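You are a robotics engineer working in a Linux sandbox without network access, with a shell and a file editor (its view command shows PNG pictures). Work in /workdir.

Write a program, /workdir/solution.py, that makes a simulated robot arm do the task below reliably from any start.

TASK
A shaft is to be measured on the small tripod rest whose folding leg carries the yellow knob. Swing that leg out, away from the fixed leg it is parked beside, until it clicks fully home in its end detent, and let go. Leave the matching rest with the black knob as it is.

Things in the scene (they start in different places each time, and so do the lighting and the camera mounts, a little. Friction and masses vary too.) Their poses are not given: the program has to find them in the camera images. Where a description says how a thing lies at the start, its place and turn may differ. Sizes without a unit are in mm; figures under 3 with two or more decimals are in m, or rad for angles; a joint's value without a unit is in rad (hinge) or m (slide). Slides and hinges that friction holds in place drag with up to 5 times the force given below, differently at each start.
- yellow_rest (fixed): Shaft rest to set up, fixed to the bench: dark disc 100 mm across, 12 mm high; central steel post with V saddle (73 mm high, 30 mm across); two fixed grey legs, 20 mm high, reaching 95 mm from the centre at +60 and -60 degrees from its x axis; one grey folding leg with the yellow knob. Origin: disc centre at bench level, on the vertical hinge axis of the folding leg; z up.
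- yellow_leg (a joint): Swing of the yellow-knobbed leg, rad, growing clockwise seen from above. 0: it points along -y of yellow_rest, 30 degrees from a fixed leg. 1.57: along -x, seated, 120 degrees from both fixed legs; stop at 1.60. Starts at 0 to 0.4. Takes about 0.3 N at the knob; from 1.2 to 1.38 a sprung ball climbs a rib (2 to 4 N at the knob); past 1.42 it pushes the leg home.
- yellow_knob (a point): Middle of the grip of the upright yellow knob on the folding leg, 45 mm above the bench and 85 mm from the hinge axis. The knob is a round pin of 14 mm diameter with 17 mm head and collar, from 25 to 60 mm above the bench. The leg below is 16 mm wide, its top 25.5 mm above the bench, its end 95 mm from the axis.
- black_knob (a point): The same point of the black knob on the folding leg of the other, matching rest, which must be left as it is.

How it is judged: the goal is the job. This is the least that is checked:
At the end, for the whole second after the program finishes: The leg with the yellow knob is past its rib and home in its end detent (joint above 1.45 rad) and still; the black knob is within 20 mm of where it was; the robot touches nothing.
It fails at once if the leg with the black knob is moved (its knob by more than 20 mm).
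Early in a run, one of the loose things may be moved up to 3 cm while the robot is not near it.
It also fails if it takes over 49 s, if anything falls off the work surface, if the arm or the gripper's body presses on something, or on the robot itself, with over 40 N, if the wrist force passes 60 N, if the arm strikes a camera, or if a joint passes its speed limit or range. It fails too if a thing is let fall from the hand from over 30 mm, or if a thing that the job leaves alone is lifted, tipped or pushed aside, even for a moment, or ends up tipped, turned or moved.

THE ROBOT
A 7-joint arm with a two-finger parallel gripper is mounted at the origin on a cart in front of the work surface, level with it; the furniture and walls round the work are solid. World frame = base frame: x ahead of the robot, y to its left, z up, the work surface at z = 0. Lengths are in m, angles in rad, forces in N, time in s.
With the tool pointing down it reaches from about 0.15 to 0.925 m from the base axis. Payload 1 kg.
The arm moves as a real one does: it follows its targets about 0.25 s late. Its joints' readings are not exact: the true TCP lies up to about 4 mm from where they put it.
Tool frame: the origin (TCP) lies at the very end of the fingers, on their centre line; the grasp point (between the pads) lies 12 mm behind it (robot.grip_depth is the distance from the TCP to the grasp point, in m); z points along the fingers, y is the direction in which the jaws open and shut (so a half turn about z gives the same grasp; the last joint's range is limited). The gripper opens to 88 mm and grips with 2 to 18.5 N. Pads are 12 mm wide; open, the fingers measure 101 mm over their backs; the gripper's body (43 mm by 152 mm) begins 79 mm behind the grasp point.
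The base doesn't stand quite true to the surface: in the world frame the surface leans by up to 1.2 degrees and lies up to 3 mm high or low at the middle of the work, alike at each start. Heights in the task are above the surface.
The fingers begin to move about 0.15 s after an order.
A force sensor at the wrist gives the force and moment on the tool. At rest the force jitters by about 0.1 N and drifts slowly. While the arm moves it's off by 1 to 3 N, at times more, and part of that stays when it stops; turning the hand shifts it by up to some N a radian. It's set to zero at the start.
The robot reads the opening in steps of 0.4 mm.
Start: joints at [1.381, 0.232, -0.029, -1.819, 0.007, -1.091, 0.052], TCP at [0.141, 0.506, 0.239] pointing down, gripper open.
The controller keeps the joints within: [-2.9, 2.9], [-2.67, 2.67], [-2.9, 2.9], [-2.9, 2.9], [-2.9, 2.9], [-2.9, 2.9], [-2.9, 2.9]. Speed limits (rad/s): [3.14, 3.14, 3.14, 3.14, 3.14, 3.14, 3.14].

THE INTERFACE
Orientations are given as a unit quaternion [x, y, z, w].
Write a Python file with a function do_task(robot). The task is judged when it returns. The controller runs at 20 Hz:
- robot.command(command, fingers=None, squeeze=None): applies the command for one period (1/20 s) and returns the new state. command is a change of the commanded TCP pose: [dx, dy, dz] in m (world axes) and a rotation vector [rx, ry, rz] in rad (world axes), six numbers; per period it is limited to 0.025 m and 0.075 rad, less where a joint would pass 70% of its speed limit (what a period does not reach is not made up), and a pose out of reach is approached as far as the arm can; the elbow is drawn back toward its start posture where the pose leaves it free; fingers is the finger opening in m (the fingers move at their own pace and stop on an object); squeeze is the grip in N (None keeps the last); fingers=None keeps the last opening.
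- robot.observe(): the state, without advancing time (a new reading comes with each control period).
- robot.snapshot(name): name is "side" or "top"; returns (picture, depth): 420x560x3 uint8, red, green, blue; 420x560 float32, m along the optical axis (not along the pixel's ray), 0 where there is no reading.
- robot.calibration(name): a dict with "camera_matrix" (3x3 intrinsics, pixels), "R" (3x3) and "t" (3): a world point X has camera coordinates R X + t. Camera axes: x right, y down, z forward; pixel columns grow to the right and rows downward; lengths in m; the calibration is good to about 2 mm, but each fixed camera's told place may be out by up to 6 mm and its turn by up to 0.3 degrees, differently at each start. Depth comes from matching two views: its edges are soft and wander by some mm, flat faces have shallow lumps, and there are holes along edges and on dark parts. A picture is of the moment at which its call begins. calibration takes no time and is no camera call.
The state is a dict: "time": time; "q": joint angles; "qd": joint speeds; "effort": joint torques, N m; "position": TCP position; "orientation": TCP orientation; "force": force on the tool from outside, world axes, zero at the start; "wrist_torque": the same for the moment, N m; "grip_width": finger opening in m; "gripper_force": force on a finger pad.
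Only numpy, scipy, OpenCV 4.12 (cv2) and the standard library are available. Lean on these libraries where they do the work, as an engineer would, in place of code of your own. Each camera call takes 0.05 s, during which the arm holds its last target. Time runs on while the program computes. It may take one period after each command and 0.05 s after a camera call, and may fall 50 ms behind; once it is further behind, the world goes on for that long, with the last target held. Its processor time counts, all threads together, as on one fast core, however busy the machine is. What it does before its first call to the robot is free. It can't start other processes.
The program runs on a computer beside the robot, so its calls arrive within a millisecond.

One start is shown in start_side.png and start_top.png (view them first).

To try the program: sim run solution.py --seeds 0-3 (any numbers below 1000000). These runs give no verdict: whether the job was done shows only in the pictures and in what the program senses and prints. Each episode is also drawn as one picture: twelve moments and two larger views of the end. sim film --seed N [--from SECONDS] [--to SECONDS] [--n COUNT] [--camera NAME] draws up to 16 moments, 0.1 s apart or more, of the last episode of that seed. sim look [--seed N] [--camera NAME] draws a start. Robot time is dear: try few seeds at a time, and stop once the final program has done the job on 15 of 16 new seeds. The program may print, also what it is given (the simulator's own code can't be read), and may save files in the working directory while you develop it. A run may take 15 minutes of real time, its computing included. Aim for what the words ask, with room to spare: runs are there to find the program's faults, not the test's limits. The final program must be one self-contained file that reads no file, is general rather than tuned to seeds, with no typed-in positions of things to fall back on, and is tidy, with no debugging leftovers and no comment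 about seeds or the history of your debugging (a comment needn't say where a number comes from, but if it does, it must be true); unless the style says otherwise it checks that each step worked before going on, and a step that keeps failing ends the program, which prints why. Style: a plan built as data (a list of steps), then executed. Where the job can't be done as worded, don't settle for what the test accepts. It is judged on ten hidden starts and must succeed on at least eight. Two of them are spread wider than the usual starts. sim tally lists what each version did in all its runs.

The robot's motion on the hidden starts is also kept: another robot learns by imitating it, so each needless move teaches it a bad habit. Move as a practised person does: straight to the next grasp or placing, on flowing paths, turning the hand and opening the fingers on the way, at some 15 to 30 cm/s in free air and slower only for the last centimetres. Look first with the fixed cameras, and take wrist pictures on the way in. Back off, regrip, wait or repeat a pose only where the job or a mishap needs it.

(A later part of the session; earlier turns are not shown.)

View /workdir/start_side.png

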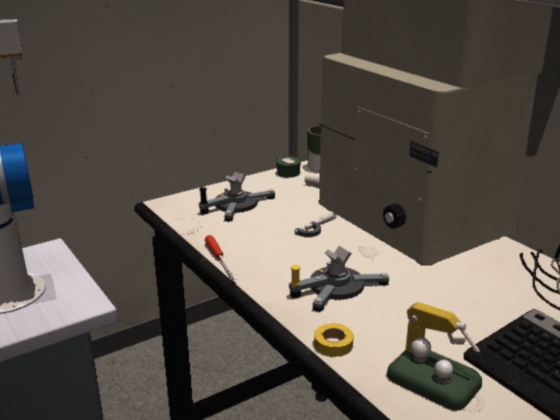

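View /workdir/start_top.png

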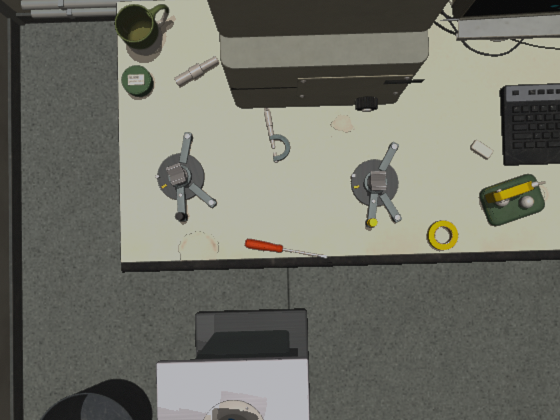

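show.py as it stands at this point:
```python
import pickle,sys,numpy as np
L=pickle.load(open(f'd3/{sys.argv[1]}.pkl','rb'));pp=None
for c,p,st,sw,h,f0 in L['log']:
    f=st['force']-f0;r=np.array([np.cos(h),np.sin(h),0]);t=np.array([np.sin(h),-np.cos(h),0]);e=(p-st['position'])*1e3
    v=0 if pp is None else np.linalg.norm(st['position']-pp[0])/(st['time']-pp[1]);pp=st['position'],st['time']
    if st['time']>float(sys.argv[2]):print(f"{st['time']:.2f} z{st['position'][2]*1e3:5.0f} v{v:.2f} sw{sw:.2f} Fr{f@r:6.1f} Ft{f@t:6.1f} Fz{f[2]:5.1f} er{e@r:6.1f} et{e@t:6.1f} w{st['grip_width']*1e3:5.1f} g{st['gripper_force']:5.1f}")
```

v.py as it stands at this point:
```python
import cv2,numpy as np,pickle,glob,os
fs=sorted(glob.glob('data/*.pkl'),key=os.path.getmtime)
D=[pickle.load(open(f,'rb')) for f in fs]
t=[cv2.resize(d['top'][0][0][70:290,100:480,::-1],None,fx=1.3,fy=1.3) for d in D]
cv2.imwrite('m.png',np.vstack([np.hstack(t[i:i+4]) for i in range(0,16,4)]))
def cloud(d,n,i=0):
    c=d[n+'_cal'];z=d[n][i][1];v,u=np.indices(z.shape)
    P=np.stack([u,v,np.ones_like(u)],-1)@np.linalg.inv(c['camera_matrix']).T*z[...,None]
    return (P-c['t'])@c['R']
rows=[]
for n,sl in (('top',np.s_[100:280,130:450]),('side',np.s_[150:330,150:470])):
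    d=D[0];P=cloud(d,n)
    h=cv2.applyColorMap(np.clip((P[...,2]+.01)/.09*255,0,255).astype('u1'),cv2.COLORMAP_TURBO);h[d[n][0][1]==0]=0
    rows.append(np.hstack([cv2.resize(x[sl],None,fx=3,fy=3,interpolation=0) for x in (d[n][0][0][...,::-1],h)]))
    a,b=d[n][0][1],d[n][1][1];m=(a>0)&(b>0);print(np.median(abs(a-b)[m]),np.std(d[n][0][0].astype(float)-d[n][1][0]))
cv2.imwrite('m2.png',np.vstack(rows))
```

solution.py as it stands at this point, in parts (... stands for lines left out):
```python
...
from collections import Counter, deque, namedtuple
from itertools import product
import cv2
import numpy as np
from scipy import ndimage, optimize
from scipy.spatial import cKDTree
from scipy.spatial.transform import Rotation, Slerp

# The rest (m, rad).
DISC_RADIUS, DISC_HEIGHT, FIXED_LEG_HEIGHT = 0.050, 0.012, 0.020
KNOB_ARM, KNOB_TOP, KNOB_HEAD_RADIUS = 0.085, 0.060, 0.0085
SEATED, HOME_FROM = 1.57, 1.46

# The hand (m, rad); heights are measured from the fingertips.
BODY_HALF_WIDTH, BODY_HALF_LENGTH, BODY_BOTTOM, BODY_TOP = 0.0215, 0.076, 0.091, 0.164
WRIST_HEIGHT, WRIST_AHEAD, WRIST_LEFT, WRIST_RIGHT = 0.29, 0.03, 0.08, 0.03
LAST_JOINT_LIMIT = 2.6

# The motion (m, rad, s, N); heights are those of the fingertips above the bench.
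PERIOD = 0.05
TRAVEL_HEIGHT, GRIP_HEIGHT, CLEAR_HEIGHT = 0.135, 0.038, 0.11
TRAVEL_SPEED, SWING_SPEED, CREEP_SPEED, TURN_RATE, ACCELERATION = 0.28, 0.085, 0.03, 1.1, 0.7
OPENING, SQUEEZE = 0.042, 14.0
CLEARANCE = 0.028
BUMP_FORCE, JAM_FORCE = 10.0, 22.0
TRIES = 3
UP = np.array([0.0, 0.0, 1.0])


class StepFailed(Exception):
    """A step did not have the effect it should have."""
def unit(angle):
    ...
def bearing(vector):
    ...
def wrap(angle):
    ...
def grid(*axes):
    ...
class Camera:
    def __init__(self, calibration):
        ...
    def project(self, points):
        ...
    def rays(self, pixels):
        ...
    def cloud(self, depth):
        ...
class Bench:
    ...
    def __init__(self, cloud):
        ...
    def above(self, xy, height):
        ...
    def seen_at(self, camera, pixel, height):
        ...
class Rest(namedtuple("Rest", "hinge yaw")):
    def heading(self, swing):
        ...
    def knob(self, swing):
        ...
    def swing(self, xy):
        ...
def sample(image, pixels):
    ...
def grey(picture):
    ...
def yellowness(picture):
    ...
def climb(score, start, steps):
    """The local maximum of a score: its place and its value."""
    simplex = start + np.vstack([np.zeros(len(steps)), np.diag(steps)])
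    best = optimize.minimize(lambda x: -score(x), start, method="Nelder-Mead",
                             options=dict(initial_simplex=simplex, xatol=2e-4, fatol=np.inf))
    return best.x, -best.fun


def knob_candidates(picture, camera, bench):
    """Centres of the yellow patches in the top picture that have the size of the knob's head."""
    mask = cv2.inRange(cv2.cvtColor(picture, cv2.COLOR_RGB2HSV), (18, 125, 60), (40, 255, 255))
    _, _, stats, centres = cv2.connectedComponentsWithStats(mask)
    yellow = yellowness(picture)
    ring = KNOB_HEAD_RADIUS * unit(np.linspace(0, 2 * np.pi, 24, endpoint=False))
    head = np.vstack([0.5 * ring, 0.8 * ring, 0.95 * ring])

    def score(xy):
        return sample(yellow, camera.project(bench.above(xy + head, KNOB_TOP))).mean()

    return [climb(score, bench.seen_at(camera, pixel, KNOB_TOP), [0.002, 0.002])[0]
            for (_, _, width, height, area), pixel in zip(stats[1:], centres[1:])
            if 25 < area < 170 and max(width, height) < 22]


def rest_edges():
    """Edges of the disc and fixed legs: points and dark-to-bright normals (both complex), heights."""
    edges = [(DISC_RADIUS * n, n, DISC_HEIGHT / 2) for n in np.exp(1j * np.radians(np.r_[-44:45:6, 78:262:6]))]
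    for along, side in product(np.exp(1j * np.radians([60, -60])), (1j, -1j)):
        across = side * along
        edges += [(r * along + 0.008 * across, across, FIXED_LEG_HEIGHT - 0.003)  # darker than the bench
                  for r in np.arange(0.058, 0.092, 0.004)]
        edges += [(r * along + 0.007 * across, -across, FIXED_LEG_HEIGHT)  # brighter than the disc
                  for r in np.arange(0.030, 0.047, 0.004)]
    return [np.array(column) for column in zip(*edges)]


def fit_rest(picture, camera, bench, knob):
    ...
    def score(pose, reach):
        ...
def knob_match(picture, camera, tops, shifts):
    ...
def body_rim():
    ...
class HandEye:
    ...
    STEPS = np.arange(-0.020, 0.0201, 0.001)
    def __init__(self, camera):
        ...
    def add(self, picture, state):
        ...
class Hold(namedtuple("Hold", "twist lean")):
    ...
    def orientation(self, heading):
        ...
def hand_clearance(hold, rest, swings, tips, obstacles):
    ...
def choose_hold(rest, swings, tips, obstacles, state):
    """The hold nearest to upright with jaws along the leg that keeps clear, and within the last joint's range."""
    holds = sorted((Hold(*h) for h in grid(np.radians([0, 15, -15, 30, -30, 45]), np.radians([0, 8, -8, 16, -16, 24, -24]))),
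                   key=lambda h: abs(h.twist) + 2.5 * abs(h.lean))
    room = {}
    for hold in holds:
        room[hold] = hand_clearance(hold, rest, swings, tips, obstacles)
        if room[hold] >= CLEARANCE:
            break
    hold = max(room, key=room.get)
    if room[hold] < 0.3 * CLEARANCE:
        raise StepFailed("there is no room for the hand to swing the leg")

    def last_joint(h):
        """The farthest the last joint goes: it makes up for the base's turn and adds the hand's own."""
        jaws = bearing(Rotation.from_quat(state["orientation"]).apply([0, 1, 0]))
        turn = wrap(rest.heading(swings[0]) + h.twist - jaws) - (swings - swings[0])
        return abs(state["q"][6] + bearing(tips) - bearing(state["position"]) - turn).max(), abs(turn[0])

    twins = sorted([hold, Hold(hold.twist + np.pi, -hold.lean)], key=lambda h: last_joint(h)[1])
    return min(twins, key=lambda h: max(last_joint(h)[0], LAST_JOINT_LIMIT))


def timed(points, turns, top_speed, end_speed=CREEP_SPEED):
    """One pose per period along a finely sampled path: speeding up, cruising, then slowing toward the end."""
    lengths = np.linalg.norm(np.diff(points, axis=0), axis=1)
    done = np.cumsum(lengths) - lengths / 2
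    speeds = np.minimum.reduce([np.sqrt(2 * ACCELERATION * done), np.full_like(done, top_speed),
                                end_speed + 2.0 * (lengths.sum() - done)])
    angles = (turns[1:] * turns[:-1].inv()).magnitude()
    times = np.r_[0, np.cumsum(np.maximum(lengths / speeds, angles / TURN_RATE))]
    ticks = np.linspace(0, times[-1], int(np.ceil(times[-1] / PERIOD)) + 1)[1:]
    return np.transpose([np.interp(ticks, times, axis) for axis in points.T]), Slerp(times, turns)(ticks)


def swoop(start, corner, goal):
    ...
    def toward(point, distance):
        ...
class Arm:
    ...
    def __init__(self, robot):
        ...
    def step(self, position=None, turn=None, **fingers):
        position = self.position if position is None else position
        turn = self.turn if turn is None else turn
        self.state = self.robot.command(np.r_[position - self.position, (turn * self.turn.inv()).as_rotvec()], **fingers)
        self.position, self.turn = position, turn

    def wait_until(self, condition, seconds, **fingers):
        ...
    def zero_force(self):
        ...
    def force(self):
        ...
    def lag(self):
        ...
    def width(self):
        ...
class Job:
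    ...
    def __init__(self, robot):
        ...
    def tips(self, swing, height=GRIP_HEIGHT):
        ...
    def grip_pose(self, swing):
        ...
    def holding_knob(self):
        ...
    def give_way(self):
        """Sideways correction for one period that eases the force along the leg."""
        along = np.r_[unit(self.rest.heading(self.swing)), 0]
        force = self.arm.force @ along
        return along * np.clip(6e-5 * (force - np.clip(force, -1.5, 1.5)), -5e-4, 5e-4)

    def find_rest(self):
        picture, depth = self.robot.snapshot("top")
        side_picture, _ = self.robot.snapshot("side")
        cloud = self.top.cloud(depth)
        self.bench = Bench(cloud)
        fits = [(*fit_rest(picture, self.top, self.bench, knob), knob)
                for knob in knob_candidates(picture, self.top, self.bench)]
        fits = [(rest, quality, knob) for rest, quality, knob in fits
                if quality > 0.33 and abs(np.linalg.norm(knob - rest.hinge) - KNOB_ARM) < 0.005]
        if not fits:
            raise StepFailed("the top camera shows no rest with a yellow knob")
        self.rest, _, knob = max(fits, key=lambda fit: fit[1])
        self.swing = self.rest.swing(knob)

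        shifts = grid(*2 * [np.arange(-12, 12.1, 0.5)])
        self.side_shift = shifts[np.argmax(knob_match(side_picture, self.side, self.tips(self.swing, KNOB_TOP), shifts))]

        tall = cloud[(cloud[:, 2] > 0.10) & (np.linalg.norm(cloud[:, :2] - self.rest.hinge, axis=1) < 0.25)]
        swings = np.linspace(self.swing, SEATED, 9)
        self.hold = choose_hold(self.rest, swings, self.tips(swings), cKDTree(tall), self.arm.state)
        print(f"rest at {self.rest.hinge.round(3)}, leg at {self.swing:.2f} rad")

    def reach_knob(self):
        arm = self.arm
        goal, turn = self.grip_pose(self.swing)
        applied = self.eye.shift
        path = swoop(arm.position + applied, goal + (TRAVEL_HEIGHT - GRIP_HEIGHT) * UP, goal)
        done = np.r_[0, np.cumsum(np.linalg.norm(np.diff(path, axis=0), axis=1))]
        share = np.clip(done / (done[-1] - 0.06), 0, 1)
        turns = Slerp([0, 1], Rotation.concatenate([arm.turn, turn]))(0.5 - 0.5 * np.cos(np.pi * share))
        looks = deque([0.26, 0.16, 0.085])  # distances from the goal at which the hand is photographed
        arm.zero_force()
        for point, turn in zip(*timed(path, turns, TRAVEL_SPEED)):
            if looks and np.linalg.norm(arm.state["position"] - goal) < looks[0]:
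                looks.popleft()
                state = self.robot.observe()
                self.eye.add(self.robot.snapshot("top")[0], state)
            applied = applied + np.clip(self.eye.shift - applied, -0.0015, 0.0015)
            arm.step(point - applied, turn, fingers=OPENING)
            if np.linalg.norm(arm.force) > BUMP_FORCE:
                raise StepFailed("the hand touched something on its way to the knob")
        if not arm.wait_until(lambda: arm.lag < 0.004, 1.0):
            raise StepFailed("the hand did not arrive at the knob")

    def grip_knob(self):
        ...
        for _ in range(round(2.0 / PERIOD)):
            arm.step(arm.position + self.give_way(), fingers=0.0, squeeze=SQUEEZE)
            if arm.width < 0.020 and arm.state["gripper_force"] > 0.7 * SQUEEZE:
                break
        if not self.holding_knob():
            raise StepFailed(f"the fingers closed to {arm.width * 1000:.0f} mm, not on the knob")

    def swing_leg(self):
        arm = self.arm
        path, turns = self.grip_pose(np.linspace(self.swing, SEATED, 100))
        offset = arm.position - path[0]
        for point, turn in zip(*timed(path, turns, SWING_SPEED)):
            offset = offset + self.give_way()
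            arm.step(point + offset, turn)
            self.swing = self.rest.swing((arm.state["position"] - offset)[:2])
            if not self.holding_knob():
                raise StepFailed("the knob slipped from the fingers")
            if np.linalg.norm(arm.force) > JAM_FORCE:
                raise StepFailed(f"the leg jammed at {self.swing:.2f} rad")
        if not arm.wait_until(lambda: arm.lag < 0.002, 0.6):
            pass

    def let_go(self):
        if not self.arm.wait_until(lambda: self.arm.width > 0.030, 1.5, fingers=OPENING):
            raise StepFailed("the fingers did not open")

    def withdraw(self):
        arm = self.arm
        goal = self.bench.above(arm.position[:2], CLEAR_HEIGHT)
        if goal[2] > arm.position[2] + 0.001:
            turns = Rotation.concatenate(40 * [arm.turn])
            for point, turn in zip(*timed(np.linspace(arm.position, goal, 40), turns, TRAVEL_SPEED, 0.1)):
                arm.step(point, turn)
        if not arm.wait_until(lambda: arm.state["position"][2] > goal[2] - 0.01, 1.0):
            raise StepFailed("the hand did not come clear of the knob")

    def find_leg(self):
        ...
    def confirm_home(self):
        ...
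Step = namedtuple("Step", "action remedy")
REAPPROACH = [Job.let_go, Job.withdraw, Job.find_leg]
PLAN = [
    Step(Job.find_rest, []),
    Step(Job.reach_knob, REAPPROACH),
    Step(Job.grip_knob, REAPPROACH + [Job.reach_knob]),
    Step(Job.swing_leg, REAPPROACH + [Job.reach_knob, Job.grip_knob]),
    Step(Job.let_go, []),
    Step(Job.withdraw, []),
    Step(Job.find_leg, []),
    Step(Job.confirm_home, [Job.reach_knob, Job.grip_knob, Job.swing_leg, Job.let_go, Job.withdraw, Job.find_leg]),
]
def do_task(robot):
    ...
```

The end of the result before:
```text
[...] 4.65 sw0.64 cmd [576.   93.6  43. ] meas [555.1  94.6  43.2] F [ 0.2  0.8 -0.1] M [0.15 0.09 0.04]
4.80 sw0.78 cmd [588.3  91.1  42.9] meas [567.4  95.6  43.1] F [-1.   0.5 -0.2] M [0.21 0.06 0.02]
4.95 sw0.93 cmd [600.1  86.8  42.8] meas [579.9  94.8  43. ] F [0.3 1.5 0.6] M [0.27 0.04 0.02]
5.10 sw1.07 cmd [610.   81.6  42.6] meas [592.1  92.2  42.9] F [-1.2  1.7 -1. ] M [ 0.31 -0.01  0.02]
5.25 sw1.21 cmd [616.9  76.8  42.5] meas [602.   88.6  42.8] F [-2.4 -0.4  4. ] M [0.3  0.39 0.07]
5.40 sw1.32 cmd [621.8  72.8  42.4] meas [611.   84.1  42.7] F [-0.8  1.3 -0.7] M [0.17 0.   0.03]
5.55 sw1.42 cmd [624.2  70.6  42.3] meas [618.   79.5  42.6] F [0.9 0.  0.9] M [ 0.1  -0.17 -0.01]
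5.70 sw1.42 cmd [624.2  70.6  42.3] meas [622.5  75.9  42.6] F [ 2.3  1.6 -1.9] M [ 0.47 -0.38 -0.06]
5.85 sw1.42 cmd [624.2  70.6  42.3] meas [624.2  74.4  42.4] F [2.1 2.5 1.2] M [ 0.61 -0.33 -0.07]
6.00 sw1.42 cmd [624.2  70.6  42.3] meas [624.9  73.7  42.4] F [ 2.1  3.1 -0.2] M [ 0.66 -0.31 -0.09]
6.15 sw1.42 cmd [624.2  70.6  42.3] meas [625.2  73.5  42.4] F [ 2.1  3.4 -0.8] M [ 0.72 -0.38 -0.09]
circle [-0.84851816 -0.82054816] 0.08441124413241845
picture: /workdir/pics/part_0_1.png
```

```bash
cd /workdir; python3 - <<'E'
s=open('dbg_tail.py').read()
s=s.replace("    _do(W());","""    import builtins
    def snap(self):
        L.setdefault('extra',[]).append((robot.observe(),robot.snapshot('side')[0],robot.snapshot('top')[0]))
    if os.path.exists('EXTRA'):
        PLAN.insert(4,Step(lambda j:snap(j),[]));PLAN.insert(3,Step(lambda j:snap(j),[]));PLAN.insert(2,Step(lambda j:snap(j),[]));PLAN.insert(8,Step(lambda j:snap(j),[]))
        def away(j):
            for _ in range(14): j.arm.step(j.arm.position+[-.010,.012,.002])
            for _ in range(8): j.arm.step()
            im=robot.snapshot('top')[0];L['final']=im
            print('TOP final',[(round(float(j.rest.swing(k)),3),round(float(np.linalg.norm(k-j.rest.hinge)),4)) for k in knob_candidates(im,j.top,j.bench)])
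        PLAN.append(Step(away,[]))
    _do(W());""")
open('dbg_tail.py','w').write(s)
s=open('solution.py').read()
s=s.replace('''        """Sideways correction for one period that eases the force along the leg."""
        along = np.r_[unit(self.rest.heading(self.swing)), 0]
        force = self.arm.force @ along
        return along * np.clip(6e-5 * (force - np.clip(force, -1.5, 1.5)), -5e-4, 5e-4)
''','''        """One period's correction that eases the forces the hinge cannot yield to: along the leg, and vertical."""
        axes = np.array([np.r_[unit(self.rest.heading(self.swing)), 0], UP])
        forces = axes @ self.arm.force
        return np.clip(YIELD * (forces - np.clip(forces, -FORCE_NOISE, FORCE_NOISE)), -5e-4, 5e-4) @ axes
''')
s=s.replace("BUMP_FORCE, JAM_FORCE = 10.0, 22.0","FORCE_NOISE, BUMP_FORCE, JAM_FORCE = 1.5, 15.0, 25.0\nYIELD = np.array([8e-5, 2.5e-5])  # m per N and period: along the leg, vertically")
open('solution.py','w').write(s)
E
touch EXTRA; cat solution.py dbg_tail.py > dbg.py; sim run dbg.py --seeds 0-3
cat > v7.py <<'E'
import pickle,sys,numpy as np,cv2,glob,os
from solution import *
rows=[]
for f in sorted(glob.glob('d3/*'),key=os.path.getmtime)[-4:]:
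    L=pickle.load(open(f,'rb'));c=Camera(L['side_cal']);row=[];print(f)
    for st,im,_ in L['extra']:
        u,v=c.project(st['position']).astype(int)
        row.append(cv2.resize(im[v-35:v+20,u-27:u+28,::-1],None,fx=8,fy=8,interpolation=cv2.INTER_CUBIC))
    rows.append(np.hstack(row))
    G=[x for x in L['log'] if x[2]['gripper_force']>5]
    P=np.array([x[2]['position'][:2] for x in G]);s=np.linalg.lstsq(np.c_[2*P,np.ones(len(P))],(P**2).sum(1),rcond=None)[0]
    print('circle',(s[:2]-L['rest'][0])*1e3,np.sqrt(s[2]+s[:2]@s[:2]),np.degrees(G[0][4])%360)
cv2.imwrite('m.png',np.vstack(rows))
E
python3 v7.py
```

View /workdir/m.png

```text
seed 0: ran (10.05 s)
  peaks (forces smoothed over 0.04 s; joint_speed as a share of its limit): {'wrist_N': 5.78, 'joint_speed': 0.26}
  printed:
    rest at [0.569 0.012], leg at 0.39 rad
    eye 1.8 [4. 2.] 0.72 [3.9 2.7]
    eye 2.25 [3. 4.] 0.56 [3.9 2.7]
    eye 2.7 [4. 3.] 0.6 [3.8 2.8]
    the leg is home, seen at 1.58 rad
    TOP final [(1.581, 0.0855)]
    hold [180.  -0.] home 46 sideshift [-2.5  2.5] q7 [-0.35  1.22]
    569_12
seed 1: ran (11.72 s, 0.07 s of it while the program computed)
  peaks (forces smoothed over 0.04 s; joint_speed as a share of its limit): {'wrist_N': 14.87, 'joint_speed': 0.33}
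  printed:
    rest at [ 0.469 -0.302], leg at -0.01 rad
    eye 3.07 [-3.  9.] 0.67 [-3.3  8.5]
    eye 3.52 [-3.  8.] 0.73 [-3.1  8.1]
    eye 3.97 [-3.  8.] 0.73 [-3.1  8.3]
    the leg is home, seen at 1.52 rad
    TOP final [(2.997, 0.5971), (1.562, 0.083)]
    hold [0. 0.] home 135 sideshift [7.5 3. ] q7 [-0.15  2.18]
    468_-302
seed 2: ran (9.85 s)
  peaks (forces smoothed over 0.04 s; joint_speed as a share of its limit): {'wrist_N': 6.43, 'joint_speed': 0.27}
  printed:
    rest at [ 0.506 -0.015], leg at 0.27 rad
    eye 1.75 [3. 4.] 0.82 [2.8 4.2]
    eye 2.2 [3. 5.] 0.68 [2.8 4.2]
    eye 2.65 [3. 5.] 0.65 [3.  4.5]
    the leg is home, seen at 1.58 rad
    TOP final [(1.582, 0.0851)]
    hold [180.  -0.] home 54 sideshift [-2. -1.] q7 [-0.66  1.12]
    506_-14
seed 3: ran (11.35 s, 0.05 s of it while the program computed)
  peaks (forces smoothed over 0.04 s; joint_speed as a share of its limit): {'wrist_N': 8.64, 'joint_speed': 0.37}
  printed:
    rest at [ 0.568 -0.36 ], leg at 0.04 rad
    eye 3.0 [ 0. -2.] 0.72 [ 0.  -2.4]
    eye 3.45 [ 0. -3.] 0.56 [ 0.3 -2.8]
    eye 3.9 [3. 0.] 0.45 [ 1. -3.]
    the leg is home, seen at 1.56 rad
    TOP final [(1.564, 0.0839)]
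    hold [180.  -8.] home 71 sideshift [0.  0.5] q7 [-2.09  0.08]
    568_-360
seed 0 drawn, picture: /workdir/pics/film_24_0.png
seed 1 drawn, picture: /workdir/pics/film_24_1.png
seed 2 drawn, picture: /workdir/pics/film_24_2.png
seed 3 drawn, picture: /workdir/pics/film_24_3.png
4 run
d3/569_12.pkl
circle [-0.8490574  -0.79423506] 0.08439268976891719 113.99981767637915
d3/468_-302.pkl
circle [  5.47052413 -12.70601707] 0.08515378267160646 225.44127636928488
d3/568_-360.pkl
circle [ 0.81794248 -0.24590931] 0.08570959079050086 159.1445875150764
d3/506_-14.pkl
circle [-1.82593153 -2.46429047] 0.08468314775413704 128.22374138206504
```

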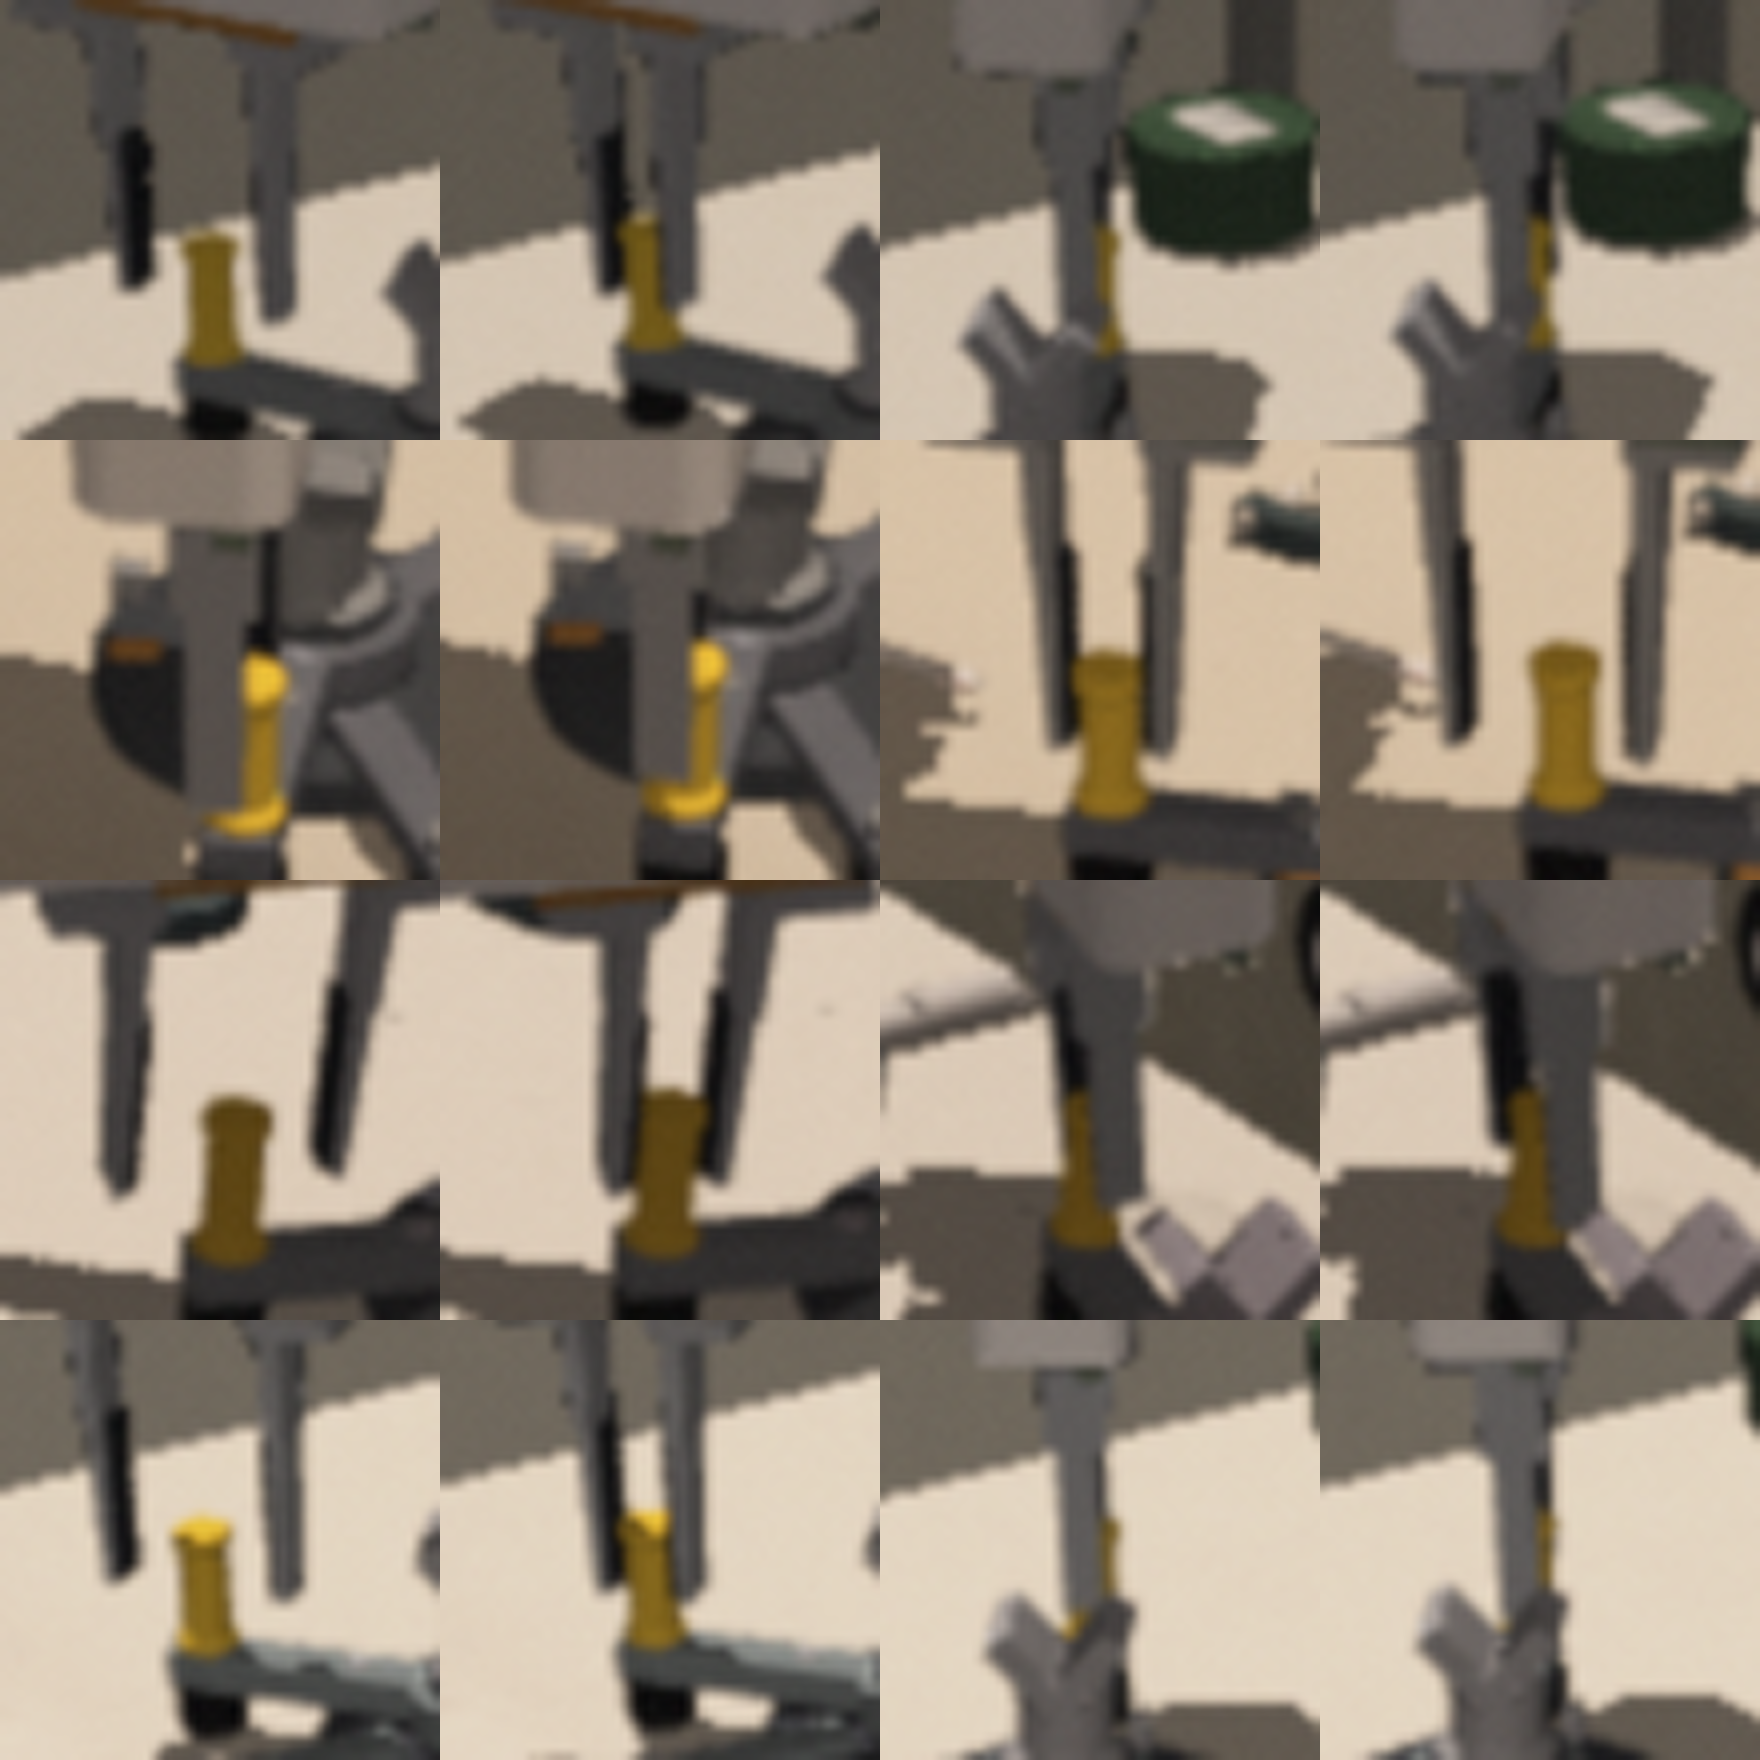

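```bash
cd /workdir; rm EXTRA; python3 show.py 468_-302 5.2 | awk 'NR%2' | head -30; sim run dbg.py --seeds 4-11 | grep -v drawn
cat > res.py <<'E'
import pickle,sys,numpy as np,cv2,glob,os
from solution import *
for f in sorted(glob.glob('d3/*'),key=os.path.getmtime):
    L=pickle.load(open(f,'rb'));e=HandEye(Camera(L['top_cal']))
    for n,st,r in [s for s in L['shots'] if s[0]=='top'][1:4]:e.add(r[0],st)
    G=[x for x in L['log'] if x[2]['gripper_force']>5]
    P=np.array([x[2]['position'][:2] for x in G]);s=np.linalg.lstsq(np.c_[2*P,np.ones(len(P))],(P**2).sum(1),rcond=None)[0]
    r=(s[:2]-L['rest'][0]+e.shift[:2])*1e3;h=G[0][4];F=np.array([x[2]['force']-x[5] for x in G])
    print(f,'shift',(e.shift[:2]*1e3).round(1),'res',r.round(1),'tan',round(r@[np.sin(h),-np.cos(h)],1),'R',round(np.sqrt(s[2]+s[:2]@s[:2])*1e3,1),'Fz',F[:,2].min().round(),F[:,2].max().round(),'Fxy',np.linalg.norm(F[:,:2],axis=1).max().round(),'w',G[3][2]['grip_width'],G[-1][2]['grip_width'])
E
python3 res.py
```

```text
5.22 z   37 v0.00 sw-0.01 Fr  -0.2 Ft  -0.1 Fz  0.4 er  -0.2 et  -0.2 w 38.0 g  0.0
5.32 z   37 v0.00 sw-0.01 Fr  -0.0 Ft  -0.1 Fz  0.5 er  -0.1 et  -0.1 w 21.8 g  0.0
5.52 z   37 v0.00 sw-0.01 Fr   2.5 Ft  -1.0 Fz -2.0 er  -1.5 et   1.5 w 15.8 g 14.0
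5.62 z   37 v0.01 sw-0.00 Fr   2.7 Ft  -0.5 Fz -2.6 er  -1.8 et   8.3 w 15.8 g 14.0
5.72 z   37 v0.03 sw0.01 Fr   4.3 Ft  -0.4 Fz -2.5 er  -2.4 et  14.1 w 15.8 g 14.0
5.82 z   37 v0.06 sw0.06 Fr   3.4 Ft  -0.2 Fz -2.1 er  -2.7 et  17.1 w 15.8 g 14.0
5.92 z   37 v0.07 sw0.13 Fr   2.7 Ft   0.4 Fz -2.1 er  -2.6 et  18.6 w 15.8 g 14.0
6.02 z   37 v0.08 sw0.22 Fr   1.7 Ft   0.0 Fz -1.1 er  -2.2 et  19.2 w 15.8 g 14.0
6.12 z   37 v0.08 sw0.31 Fr   0.5 Ft  -0.1 Fz -1.2 er  -1.9 et  19.5 w 15.8 g 14.0
6.22 z   37 v0.08 sw0.41 Fr   0.4 Ft   0.4 Fz  0.1 er  -1.4 et  19.5 w 15.8 g 14.0
6.32 z   38 v0.08 sw0.51 Fr   0.6 Ft  -0.6 Fz -2.5 er  -1.0 et  19.3 w 15.8 g 14.0
6.42 z   38 v0.08 sw0.61 Fr  -0.9 Ft  -0.1 Fz -1.2 er  -0.5 et  19.1 w 15.8 g 14.0
6.52 z   38 v0.08 sw0.71 Fr  -1.1 Ft  -1.3 Fz -2.5 er  -0.0 et  18.8 w 15.8 g 14.0
6.62 z   38 v0.08 sw0.81 Fr  -1.7 Ft  -0.0 Fz -4.0 er   0.4 et  18.6 w 15.8 g 14.0
6.72 z   38 v0.08 sw0.91 Fr  -1.7 Ft  -2.8 Fz -2.7 er   0.8 et  18.3 w 15.8 g 14.0
6.82 z   38 v0.08 sw1.01 Fr  -3.4 Ft  -0.3 Fz -7.2 er   1.0 et  17.9 w 15.8 g 14.0
6.92 z   38 v0.09 sw1.12 Fr  -3.5 Ft  -0.3 Fz-10.9 er   1.3 et  16.1 w 15.8 g 14.0
7.02 z   39 v0.06 sw1.22 Fr  -5.9 Ft  -3.4 Fz-12.3 er   1.7 et  14.3 w 15.8 g 14.0
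7.12 z   39 v0.07 sw1.29 Fr  -4.4 Ft   1.6 Fz -7.0 er   1.3 et  12.9 w 15.8 g 14.0
7.22 z   39 v0.07 sw1.38 Fr  -5.6 Ft   1.0 Fz -6.6 er   1.5 et   9.6 w 15.8 g 14.0
7.32 z   39 v0.05 sw1.45 Fr  -5.1 Ft   0.6 Fz -3.5 er   1.2 et   7.2 w 15.8 g 14.0
7.42 z   39 v0.04 sw1.49 Fr  -4.5 Ft   2.9 Fz -3.1 er   1.6 et   3.0 w 15.8 g 14.0
7.52 z   39 v0.01 sw1.49 Fr  -2.9 Ft   1.8 Fz  1.9 er   1.8 et   1.2 w 15.8 g 14.0
7.62 z   38 v0.01 sw1.49 Fr  -2.5 Ft   1.4 Fz  2.1 er   1.9 et  -0.2 w 15.8 g 14.0
7.72 z   38 v0.00 sw1.49 Fr  -1.9 Ft   2.0 Fz  4.7 er   1.9 et  -0.9 w 15.8 g 14.0
7.82 z   38 v0.00 sw1.49 Fr  -2.0 Ft   2.2 Fz  6.0 er   1.9 et  -0.9 w 15.8 g 14.0
7.92 z   38 v0.00 sw1.49 Fr  -2.1 Ft   2.1 Fz  5.8 er   1.9 et  -0.9 w 15.8 g 14.0
8.12 z   38 v0.00 sw1.49 Fr  -2.2 Ft   2.3 Fz  5.6 er   2.0 et  -1.1 w 15.8 g 14.0
8.22 z   38 v0.03 sw1.49 Fr   0.1 Ft   2.1 Fz -0.5 er   0.8 et  -1.0 w 19.7 g  0.0
8.32 z   36 v0.02 sw1.49 Fr   0.1 Ft   1.3 Fz  0.1 er  -2.1 et   0.0 w 35.6 g  0.0
seed 4: ran (8.4 s)
  peaks (forces smoothed over 0.04 s; joint_speed as a share of its limit): {'wrist_N': 7.58, 'joint_speed': 0.28}
  printed:
    rest at [0.551 0.078], leg at 0.22 rad
    eye 1.6 [-5.  3.] 0.76 [-4.6  2.9]
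    eye 2.05 [-4.  2.] 0.93 [-4.5  2.3]
    eye 2.5 [-5.  3.] 0.78 [-4.9  2.7]
    the leg is home, seen at 1.56 rad
    hold [180.  -0.] home 69 sideshift [1.5 0.5] q7 [-0.79  0.57]
    551_78
seed 5: ran (8.97 s, 0.07 s of it while the program computed)
  peaks (forces smoothed over 0.04 s; joint_speed as a share of its limit): {'wrist_N': 10.8, 'joint_speed': 0.3}
  printed:
    rest at [ 0.504 -0.237], leg at 0.39 rad
    eye 2.52 [-1.  2.] 0.85 [-0.7  2. ]
    eye 2.98 [1. 2.] 0.59 [-0.1  2.3]
    eye 3.42 [-1.  3.] 0.69 [-0.7  2.3]
    the leg is home, seen at 1.55 rad
    hold [180.  -0.] home 73 sideshift [ 0.5 -0.5] q7 [-1.44  0.05]
    503_-236
seed 6: ran (8.74 s, 0.09 s of it while the program computed)
  peaks (forces smoothed over 0.04 s; joint_speed as a share of its limit): {'wrist_N': 6.74, 'joint_speed': 0.3}
  printed:
    rest at [0.561 0.02 ], leg at 0.03 rad
    eye 1.89 [-3.  0.] 0.95 [-2.5 -0.2]
    eye 2.34 [-3.  0.] 0.78 [-2.4 -0. ]
    eye 2.79 [-1.  0.] 0.48 [-2.1  0. ]
    the leg is home, seen at 1.57 rad
    hold [180.  -0.] home 76 sideshift [ 1.  -2.5] q7 [-1.28  0.34]
    560_20
seed 7: ran (9.0 s)
  peaks (forces smoothed over 0.04 s; joint_speed as a share of its limit): {'wrist_N': 7.9, 'joint_speed': 0.31}
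  printed:
    rest at [ 0.56  -0.153], leg at 0.17 rad
    eye 2.3 [-1.  1.] 0.69 [-1.3  0.8]
    eye 2.75 [0. 1.] 0.66 [-0.8  1.1]
    eye 3.2 [0. 2.] 0.76 [-0.1  1.5]
    the leg is home, seen at 1.57 rad
    hold [180.  -0.] home 75 sideshift [-3.   0.5] q7 [-1.5   0.05]
    560_-152
seed 8: ran (8.2 s)
  peaks (forces smoothed over 0.04 s; joint_speed as a share of its limit): {'wrist_N': 7.46, 'joint_speed': 0.29}
  printed:
    rest at [0.501 0.063], leg at 0.19 rad
    eye 1.55 [-2.  1.] 0.97 [-2.1  0.9]
    eye 2.0 [-2.  0.] 0.94 [-1.9  0.6]
    eye 2.45 [-2.  1.] 0.7 [-2.   0.8]
    the leg is home, seen at 1.56 rad
    hold [180.  -0.] home 80 sideshift [2.5 2. ] q7 [-1.07  0.37]
    501_63
seed 9: ran (9.15 s)
  peaks (forces smoothed over 0.04 s; joint_speed as a share of its limit): {'wrist_N': 7.05, 'joint_speed': 0.37}
  printed:
    rest at [ 0.506 -0.206], leg at 0.17 rad
    eye 2.5 [5. 5.] 0.65 [5.3 4.8]
    eye 2.95 [6. 4.] 0.58 [6.1 4.6]
    eye 3.4 [7. 5.] 0.85 [6.4 5. ]
    the leg is home, seen at 1.57 rad
    hold [180.  -0.] home 99 sideshift [-5.5  2. ] q7 [-2.2   0.05]
    506_-206
seed 10: ran (8.4 s, 0.05 s of it while the program computed)
  peaks (forces smoothed over 0.04 s; joint_speed as a share of its limit): {'wrist_N': 6.87, 'joint_speed': 0.27}
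  printed:
    rest at [0.563 0.012], leg at 0.37 rad
    eye 1.85 [0. 3.] 0.82 [-0.4  3. ]
    eye 2.3 [0. 3.] 0.7 [-0.2  2.9]
    eye 2.75 [0. 3.] 0.63 [-0.2  3.2]
    the leg is home, seen at 1.57 rad
    hold [180.  -0.] home 58 sideshift [-1.5 -1. ] q7 [-0.57  0.63]
    563_12
seed 11: ran (8.37 s, 0.07 s of it while the program computed)
  peaks (forces smoothed over 0.04 s; joint_speed as a share of its limit): {'wrist_N': 8.33, 'joint_speed': 0.29}
  printed:
    rest at [0.584 0.094], leg at 0.23 rad
    eye 1.72 [-9.  1.] 0.91 [-9.   1.2]
    eye 2.17 [-9.  1.] 0.94 [-9.1  1.3]
    eye 2.62 [-9.  2.] 0.72 [-9.   1.5]
    the leg is home, seen at 1.56 rad
    hold [180.  -0.] home 87 sideshift [ 2. -3.] q7 [-1.12  0.28]
    584_94
8 run
d3/569_12.pkl shift [3.8 2.8] res [3. 2.] tan 3.5 R 84.4 Fz -3.0 3.0 Fxy 4.0 w 0.01584 0.01584
d3/468_-302.pkl shift [-3.1  8.3] res [ 2.4 -4.4] tan -4.8 R 85.2 Fz -12.0 6.0 Fxy 8.0 w 0.01584 0.01584
d3/568_-360.pkl shift [ 1. -3.] res [ 1.8 -3.3] tan -2.4 R 85.7 Fz -6.0 4.0 Fxy 6.0 w 0.01584 0.01584
d3/506_-14.pkl shift [3.  4.5] res [1.2 2. ] tan 2.2 R 84.7 Fz -3.0 4.0 Fxy 5.0 w 0.01584 0.01584
d3/551_78.pkl shift [-4.9  2.7] res [3.  1.7] tan 3.1 R 84.6 Fz -4.0 6.0 Fxy 6.0 w 0.01584 0.01584
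d3/560_20.pkl shift [-2.1  0. ] res [0.2 0.8] tan 0.8 R 84.8 Fz -2.0 8.0 Fxy 6.0 w 0.01584 0.01584
d3/503_-236.pkl shift [-0.7  2.3] res [ 2.5 -2.2] tan -0.2 R 84.9 Fz -10.0 9.0 Fxy 8.0 w 0.01584 0.01584
d3/560_-152.pkl shift [-0.1  1.5] res [-0.3 -1.9] tan -1.9 R 85.1 Fz -8.0 6.0 Fxy 5.0 w 0.01584 0.01584
d3/563_12.pkl shift [-0.2  3.2] res [ 2.1 -0.4] tan 1.4 R 84.5 Fz -4.0 6.0 Fxy 5.0 w 0.01584 0.01584
d3/501_63.pkl shift [-2.   0.8] res [1.1 2.3] tan 2.6 R 84.8 Fz -3.0 7.0 Fxy 6.0 w 0.01584 0.01584
d3/506_-206.pkl shift [6.4 5. ] res [ 1.9 -1.6] tan -1.5 R 85.6 Fz -7.0 4.0 Fxy 5.0 w 0.01584 0.01584
d3/584_94.pkl shift [-9.   1.5] res [1.5 2. ] tan 2.3 R 84.7 Fz -3.0 9.0 Fxy 7.0 w 0.01584 0.01584
```

```bash
cd /workdir; python3 - <<'E'
s=open('solution.py').read()
def rep(a,b):
    global s
    assert s.count(a)==1,a
    s=s.replace(a,b)
def span(a,b,new):
    global s
    i=s.index(a);j=s.index(b,i);s=s[:i]+new+s[j:]
rep("0.091, 0.164","0.091, 0.168")
rep("1.57, 1.46","1.57, 1.44")
span("def knob_candidates","def rest_edges",'''def knob_candidates(picture, camera, bench):
    """Centres of the yellow spots in the top picture that have the size of the knob's head, clearest first."""
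    yellow = yellowness(picture)
    spots = ndimage.gaussian_filter(yellow, 2.5) - ndimage.gaussian_filter(yellow, 5.0)
    rows, columns = np.nonzero((spots == ndimage.maximum_filter(spots, 11)) & (spots > 12))
    ring = KNOB_HEAD_RADIUS * unit(np.linspace(0, 2 * np.pi, 24, endpoint=False))
    head = np.vstack([0.5 * ring, 0.8 * ring, 0.95 * ring])

    def score(xy):
        return sample(yellow, camera.project(bench.above(xy + head, KNOB_TOP))).mean()

    for i in np.argsort(-spots[rows, columns])[:12]:
        yield climb(score, bench.seen_at(camera, (columns[i], rows[i]), KNOB_TOP), [0.002, 0.002])[0]


''')
span("        fits = [(*fit_rest","        self.swing = self.rest.swing(knob)",'''        for knob in knob_candidates(picture, self.top, self.bench):
            self.rest, quality = fit_rest(picture, self.top, self.bench, knob)
            if quality > 0.33 and abs(np.linalg.norm(knob - self.rest.hinge) - KNOB_ARM) < 0.005:
                break
        else:
            raise StepFailed("the top camera shows no rest with a yellow knob")
''')
rep('''    done = np.cumsum(lengths) - lengths / 2
''','''    lengths = np.maximum(lengths, 1e-9)
    done = np.cumsum(lengths) - lengths / 2
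''')
rep('''        path = swoop(arm.position + applied, goal + (TRAVEL_HEIGHT - GRIP_HEIGHT) * UP, goal)
''','''        start = arm.position + applied
        path = swoop(start, goal + min(TRAVEL_HEIGHT - GRIP_HEIGHT, start[2] - goal[2]) * UP, goal)
''')
span("    def swing_leg","    def let_go",'''    def swing_leg(self):
        arm = self.arm
        path, turns = self.grip_pose(np.linspace(self.swing, SEATED, 100))
        offset = arm.position - path[0]

        def seated():
            """Follows the leg by the hand's own position."""
            fingers = Rotation.from_quat(arm.state["orientation"]).apply(UP)
            self.swing = self.rest.swing((arm.state["position"] - self.robot.grip_depth * fingers - offset)[:2])
            if not self.holding_knob():
                raise StepFailed("the knob slipped from the fingers")
            if np.linalg.norm(arm.force) > JAM_FORCE:
                raise StepFailed(f"the leg jammed at {self.swing:.2f} rad")
            return self.swing > SEATED - 0.03

        for point, turn in zip(*timed(path, turns, SWING_SPEED)):
            offset = offset + self.give_way()
            arm.step(point + offset, turn)
            if seated():
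                break
        if not arm.wait_until(seated, 0.6) and self.swing < HOME_FROM:
            raise StepFailed(f"the leg only followed to {self.swing:.2f} rad")

''')
rep('''    holds = sorted((Hold(*h) for h in grid(np.radians([0, 15, -15, 30, -30, 45]), np.radians([0, 8, -8, 16, -16, 24, -24]))),
                   key=lambda h: abs(h.twist) + 2.5 * abs(h.lean))
    room = {}
    for hold in holds:
''','''    holds = [Hold(*angles) for angles in np.radians(grid(range(-45, 46, 15), range(-24, 25, 8)))]
    room = {}
    for hold in sorted(holds, key=lambda h: abs(h.twist) + 2.5 * abs(h.lean)):
''')
rep('''        """The farthest the last joint goes: it makes up for the base's turn and adds the hand's own."""
        jaws = bearing(Rotation.from_quat(state["orientation"]).apply([0, 1, 0]))
        turn = wrap(rest.heading(swings[0]) + h.twist - jaws) - (swings - swings[0])
        return abs(state["q"][6] + bearing(tips) - bearing(state["position"]) - turn).max(), abs(turn[0])

    twins = sorted([hold, Hold(hold.twist + np.pi, -hold.lean)], key=lambda h: last_joint(h)[1])
    return min(twins, key=lambda h: max(last_joint(h)[0], LAST_JOINT_LIMIT))
''','''        """The farthest the last joint goes: it makes up for the base's turn and adds the hand's own."""
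        turns = first_turn(h) - (swings - swings[0])
        return abs(state["q"][6] + bearing(tips) - bearing(state["position"]) - turns).max()

    twins = [hold, Hold(hold.twist + np.pi, -hold.lean)]
    return min(twins, key=lambda h: (max(last_joint(h), LAST_JOINT_LIMIT), abs(first_turn(h))))
''')
rep('''    def last_joint(h):
''','''    def first_turn(h):
        jaws = bearing(Rotation.from_quat(state["orientation"]).apply([0, 1, 0]))
        return wrap(rest.heading(swings[0]) + h.twist - jaws)

    def last_joint(h):
''')
rep('''        self.state = self.robot.command(np.r_[position - self.position, (turn * self.turn.inv()).as_rotvec()], **fingers)
''','''        change = np.r_[position - self.position, (turn * self.turn.inv()).as_rotvec()]
        self.state = self.robot.command(change, **fingers)
''')
rep('''        self.side_shift = shifts[np.argmax(knob_match(side_picture, self.side, self.tips(self.swing, KNOB_TOP), shifts))]
''','''        match = knob_match(side_picture, self.side, self.tips(self.swing, KNOB_TOP), shifts)
        self.side_shift = shifts[np.argmax(match)]
''')
open('solution.py','w').write(s)
E
cat > off.py <<'E'
from solution import *
import pickle,glob,time,os
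for f in sorted(glob.glob('data/*.pkl'),key=os.path.getmtime):
    d=pickle.load(open(f,'rb'));cam=Camera(d['top_cal']);im,z=d['top'][1];C=cam.cloud(z);b=Bench(C)
    y=yellowness(im);sp=ndimage.gaussian_filter(y,2.5)-ndimage.gaussian_filter(y,5.)
    o=[]
    for k in knob_candidates(im,cam,b):
        r,q=fit_rest(im,cam,b,k);o.append((int(sample(sp,cam.project(b.above(k,.06))[None])[0]),round(float(q),2),round(np.linalg.norm(k-r.hinge)*1e3)))
    print(o)
tree=cKDTree(C[C[:,2]>.1])
for x in(.45,.58,.61):
  for y in(-.40,-.3,-.15,0,.12):
    o=[]
    for home in(30,50,70,90,120,150):
        r=Rest(np.array([x,y]),np.radians(home+180));sw=np.linspace(0,1.57,9)
        try:h=choose_hold(r,sw,b.above(r.knob(sw),.038),tree,d['state']);o.append(f"{np.degrees(h.twist):4.0f}/{np.degrees(h.lean):3.0f}/{min(99,1e3*hand_clearance(h,r,sw,b.above(r.knob(sw),.038),tree)):2.0f}")
        except StepFailed:o.append('   no room ')
    print(x,y,*o,sep='\t')
E
python3 off.py; python3 res.py
```

```text
[(66, 0.57, 85), (37, 0.13, 86), (39, 0.15, 79), (37, 0.19, 81), (35, 0.22, 80), (35, 0.22, 77), (34, 0.21, 84)]
[(66, 0.55, 84), (37, 0.16, 87), (38, 0.12, 87), (36, 0.18, 80), (36, 0.2, 81), (34, 0.19, 84), (35, 0.21, 77), (5, 0.15, 78), (5, 0.15, 87)]
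[(64, 0.54, 84), (39, 0.15, 83), (41, 0.17, 77), (36, 0.2, 85), (37, 0.26, 87), (37, 0.19, 85), (36, 0.25, 77), (36, 0.26, 76), (3, 0.15, 84)]
[(68, 0.68, 85), (43, 0.16, 88), (47, 0.13, 82), (42, 0.21, 83), (42, 0.19, 84), (40, 0.21, 86), (5, 0.09, 86)]
[(75, 0.55, 83), (51, 0.14, 86), (52, 0.22, 87), (52, 0.19, 90), (49, 0.15, 88), (49, 0.17, 84), (11, 0.14, 85), (12, 0.1, 86), (14, 0.19, 97), (11, 0.2, 85)]
[(69, 0.57, 84), (52, 0.18, 84), (51, 0.14, 86), (50, 0.2, 85), (50, 0.21, 86), (51, 0.2, 77), (49, 0.17, 84), (50, 0.21, 87), (50, 0.21, 71), (12, 0.13, 85), (12, 0.12, 81), (14, 0.19, 72)]
[(50, 0.51, 84), (37, 0.14, 86), (41, 0.16, 89), (41, 0.17, 72), (39, 0.17, 87), (37, 0.13, 89), (36, 0.15, 86), (8, 0.14, 95), (7, 0.15, 80)]
[(75, 0.56, 84), (49, 0.15, 86), (51, 0.18, 81), (50, 0.19, 88), (50, 0.19, 83), (50, 0.21, 86), (50, 0.19, 80), (49, 0.2, 82), (10, 0.09, 84), (10, 0.16, 92), (15, 0.19, 82), (13, 0.21, 60)]
[(66, 0.64, 85), (42, 0.13, 80), (40, 0.14, 85), (40, 0.2, 82), (40, 0.22, 79), (39, 0.22, 83), (39, 0.18, 84), (7, 0.08, 87), (8, 0.17, 83)]
[(70, 0.63, 84), (47, 0.14, 84), (47, 0.17, 80), (45, 0.2, 79), (44, 0.22, 81), (45, 0.22, 86), (44, 0.19, 94), (43, 0.2, 86), (7, 0.14, 80), (8, 0.13, 84)]
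[(70, 0.55, 83), (48, 0.15, 86), (48, 0.15, 79), (45, 0.17, 84), (42, 0.23, 81), (42, 0.23, 81), (42, 0.21, 87), (8, 0.12, 89), (5, 0.11, 79)]
[(66, 0.55, 84), (37, 0.17, 84), (38, 0.14, 82), (36, 0.2, 81), (35, 0.2, 81), (36, 0.2, 85), (36, 0.2, 82), (35, 0.2, 79), (33, 0.19, 87), (3, 0.14, 85), (3, 0.16, 86)]
[(75, 0.54, 84), (49, 0.12, 84), (49, 0.16, 78), (45, 0.2, 79), (45, 0.2, 87), (44, 0.21, 86), (43, 0.2, 86), (7, 0.22, 84), (6, 0.14, 84)]
[(61, 0.53, 85), (45, 0.13, 77), (44, 0.13, 81), (41, 0.19, 84), (42, 0.19, 83), (41, 0.18, 88), (40, 0.18, 82), (6, 0.09, 88)]
[(68, 0.61, 85), (43, 0.14, 87), (45, 0.17, 82), (42, 0.19, 87), (40, 0.2, 83), (39, 0.21, 89), (38, 0.21, 98), (7, 0.13, 84), (7, 0.14, 85)]
[(53, 0.12, 86), (52, 0.14, 85), (55, 0.51, 84), (50, 0.17, 82), (49, 0.16, 74), (47, 0.17, 85), (47, 0.16, 84), (10, 0.1, 84), (9, 0.14, 95)]
0.45	-0.4	 180/ -0/99	 180/ -0/99	 180/ -0/99	 180/ -0/99	   0/  0/99	   0/  0/99
0.45	-0.3	 180/ -0/99	 180/ -0/99	 180/ -0/99	 180/ -0/99	   0/  0/99	   0/  0/99
0.45	-0.15	 180/ -0/99	 180/ -0/99	 180/ -0/99	 180/ -0/99	 180/ -0/99	   0/  0/99
0.45	0	 180/ -0/99	 180/ -0/99	 180/ -0/99	 180/ -0/99	 180/ -0/99	   0/  0/99
0.45	0.12	 180/ -0/99	 180/ -0/99	 180/ -0/99	 180/ -0/99	 180/ -0/99	 180/ -0/99
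0.58	-0.4	 225/-24/24	 210/-16/34	 180/ -8/38	 180/ -0/40	   0/  0/99	   0/  0/30
0.58	-0.3	 225/-24/23	 210/-16/34	 180/ -8/35	 180/ -0/47	   0/  0/99	   0/  0/99
0.58	-0.15	 225/-24/24	 225/ -8/28	 180/ -0/33	 180/ -0/99	 180/ -0/99	   0/  0/99
0.58	0	 180/ -0/49	 180/ -0/99	 180/ -0/99	 180/ -0/99	 180/ -0/99	   0/  0/99
0.58	0.12	 180/ -0/99	 180/ -0/99	 180/ -0/99	 180/ -0/99	 180/ -0/99	 180/ -0/99
0.61	-0.4	   no room 	 225/-24/30	 195/-16/36	 180/ -8/50	   0/  0/52	   0/  0/43
0.61	-0.3	   no room 	 225/-24/24	 195/-16/39	 180/ -8/51	   0/  0/46	   0/  0/50
0.61	-0.15	   no room 	 210/-24/23	 180/-16/32	 180/ -0/44	 180/ -0/55	   0/  0/53
0.61	0	 180/ -0/44	 180/ -0/99	 180/ -0/99	 180/ -0/99	 180/ -0/99	   0/  0/99
0.61	0.12	 180/ -0/99	 180/ -0/99	 180/ -0/99	 180/ -0/99	 180/ -0/99	 180/ -0/99
d3/569_12.pkl shift [3.7 1.8] res [2.9 1. ] tan 3.0 R 84.4 Fz -3.0 3.0 Fxy 4.0 w 0.01584 0.01584
d3/468_-302.pkl shift [-2.9  8.9] res [ 2.6 -3.8] tan -4.5 R 85.2 Fz -12.0 6.0 Fxy 8.0 w 0.01584 0.01584
d3/568_-360.pkl shift [ 1.1 -2.3] res [ 1.9 -2.5] tan -1.7 R 85.7 Fz -6.0 4.0 Fxy 6.0 w 0.01584 0.01584
d3/506_-14.pkl shift [3.  3.6] res [1.2 1.1] tan 1.6 R 84.7 Fz -3.0 4.0 Fxy 5.0 w 0.01584 0.01584
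d3/551_78.pkl shift [-4.6  1.2] res [3.3 0.2] tan 2.0 R 84.6 Fz -4.0 6.0 Fxy 6.0 w 0.01584 0.01584
d3/560_20.pkl shift [-1.9 -1.1] res [ 0.4 -0.4] tan -0.3 R 84.8 Fz -2.0 8.0 Fxy 6.0 w 0.01584 0.01584
d3/503_-236.pkl shift [-0.7  2.1] res [ 2.5 -2.4] tan -0.3 R 84.9 Fz -10.0 9.0 Fxy 8.0 w 0.01584 0.01584
d3/560_-152.pkl shift [-0.   1.2] res [-0.2 -2.2] tan -2.1 R 85.1 Fz -8.0 6.0 Fxy 5.0 w 0.01584 0.01584
d3/563_12.pkl shift [-0.3  2.1] res [ 2.  -1.5] tan 0.7 R 84.5 Fz -4.0 6.0 Fxy 5.0 w 0.01584 0.01584
d3/501_63.pkl shift [-1.9 -0.3] res [1.3 1.2] tan 1.6 R 84.8 Fz -3.0 7.0 Fxy 6.0 w 0.01584 0.01584
d3/506_-206.pkl shift [6.9 5. ] res [ 2.3 -1.6] tan -1.6 R 85.6 Fz -7.0 4.0 Fxy 5.0 w 0.01584 0.01584
d3/584_94.pkl shift [-9.   0.1] res [1.6 0.6] tan 1.0 R 84.7 Fz -3.0 9.0 Fxy 7.0 w 0.01584 0.01584
```

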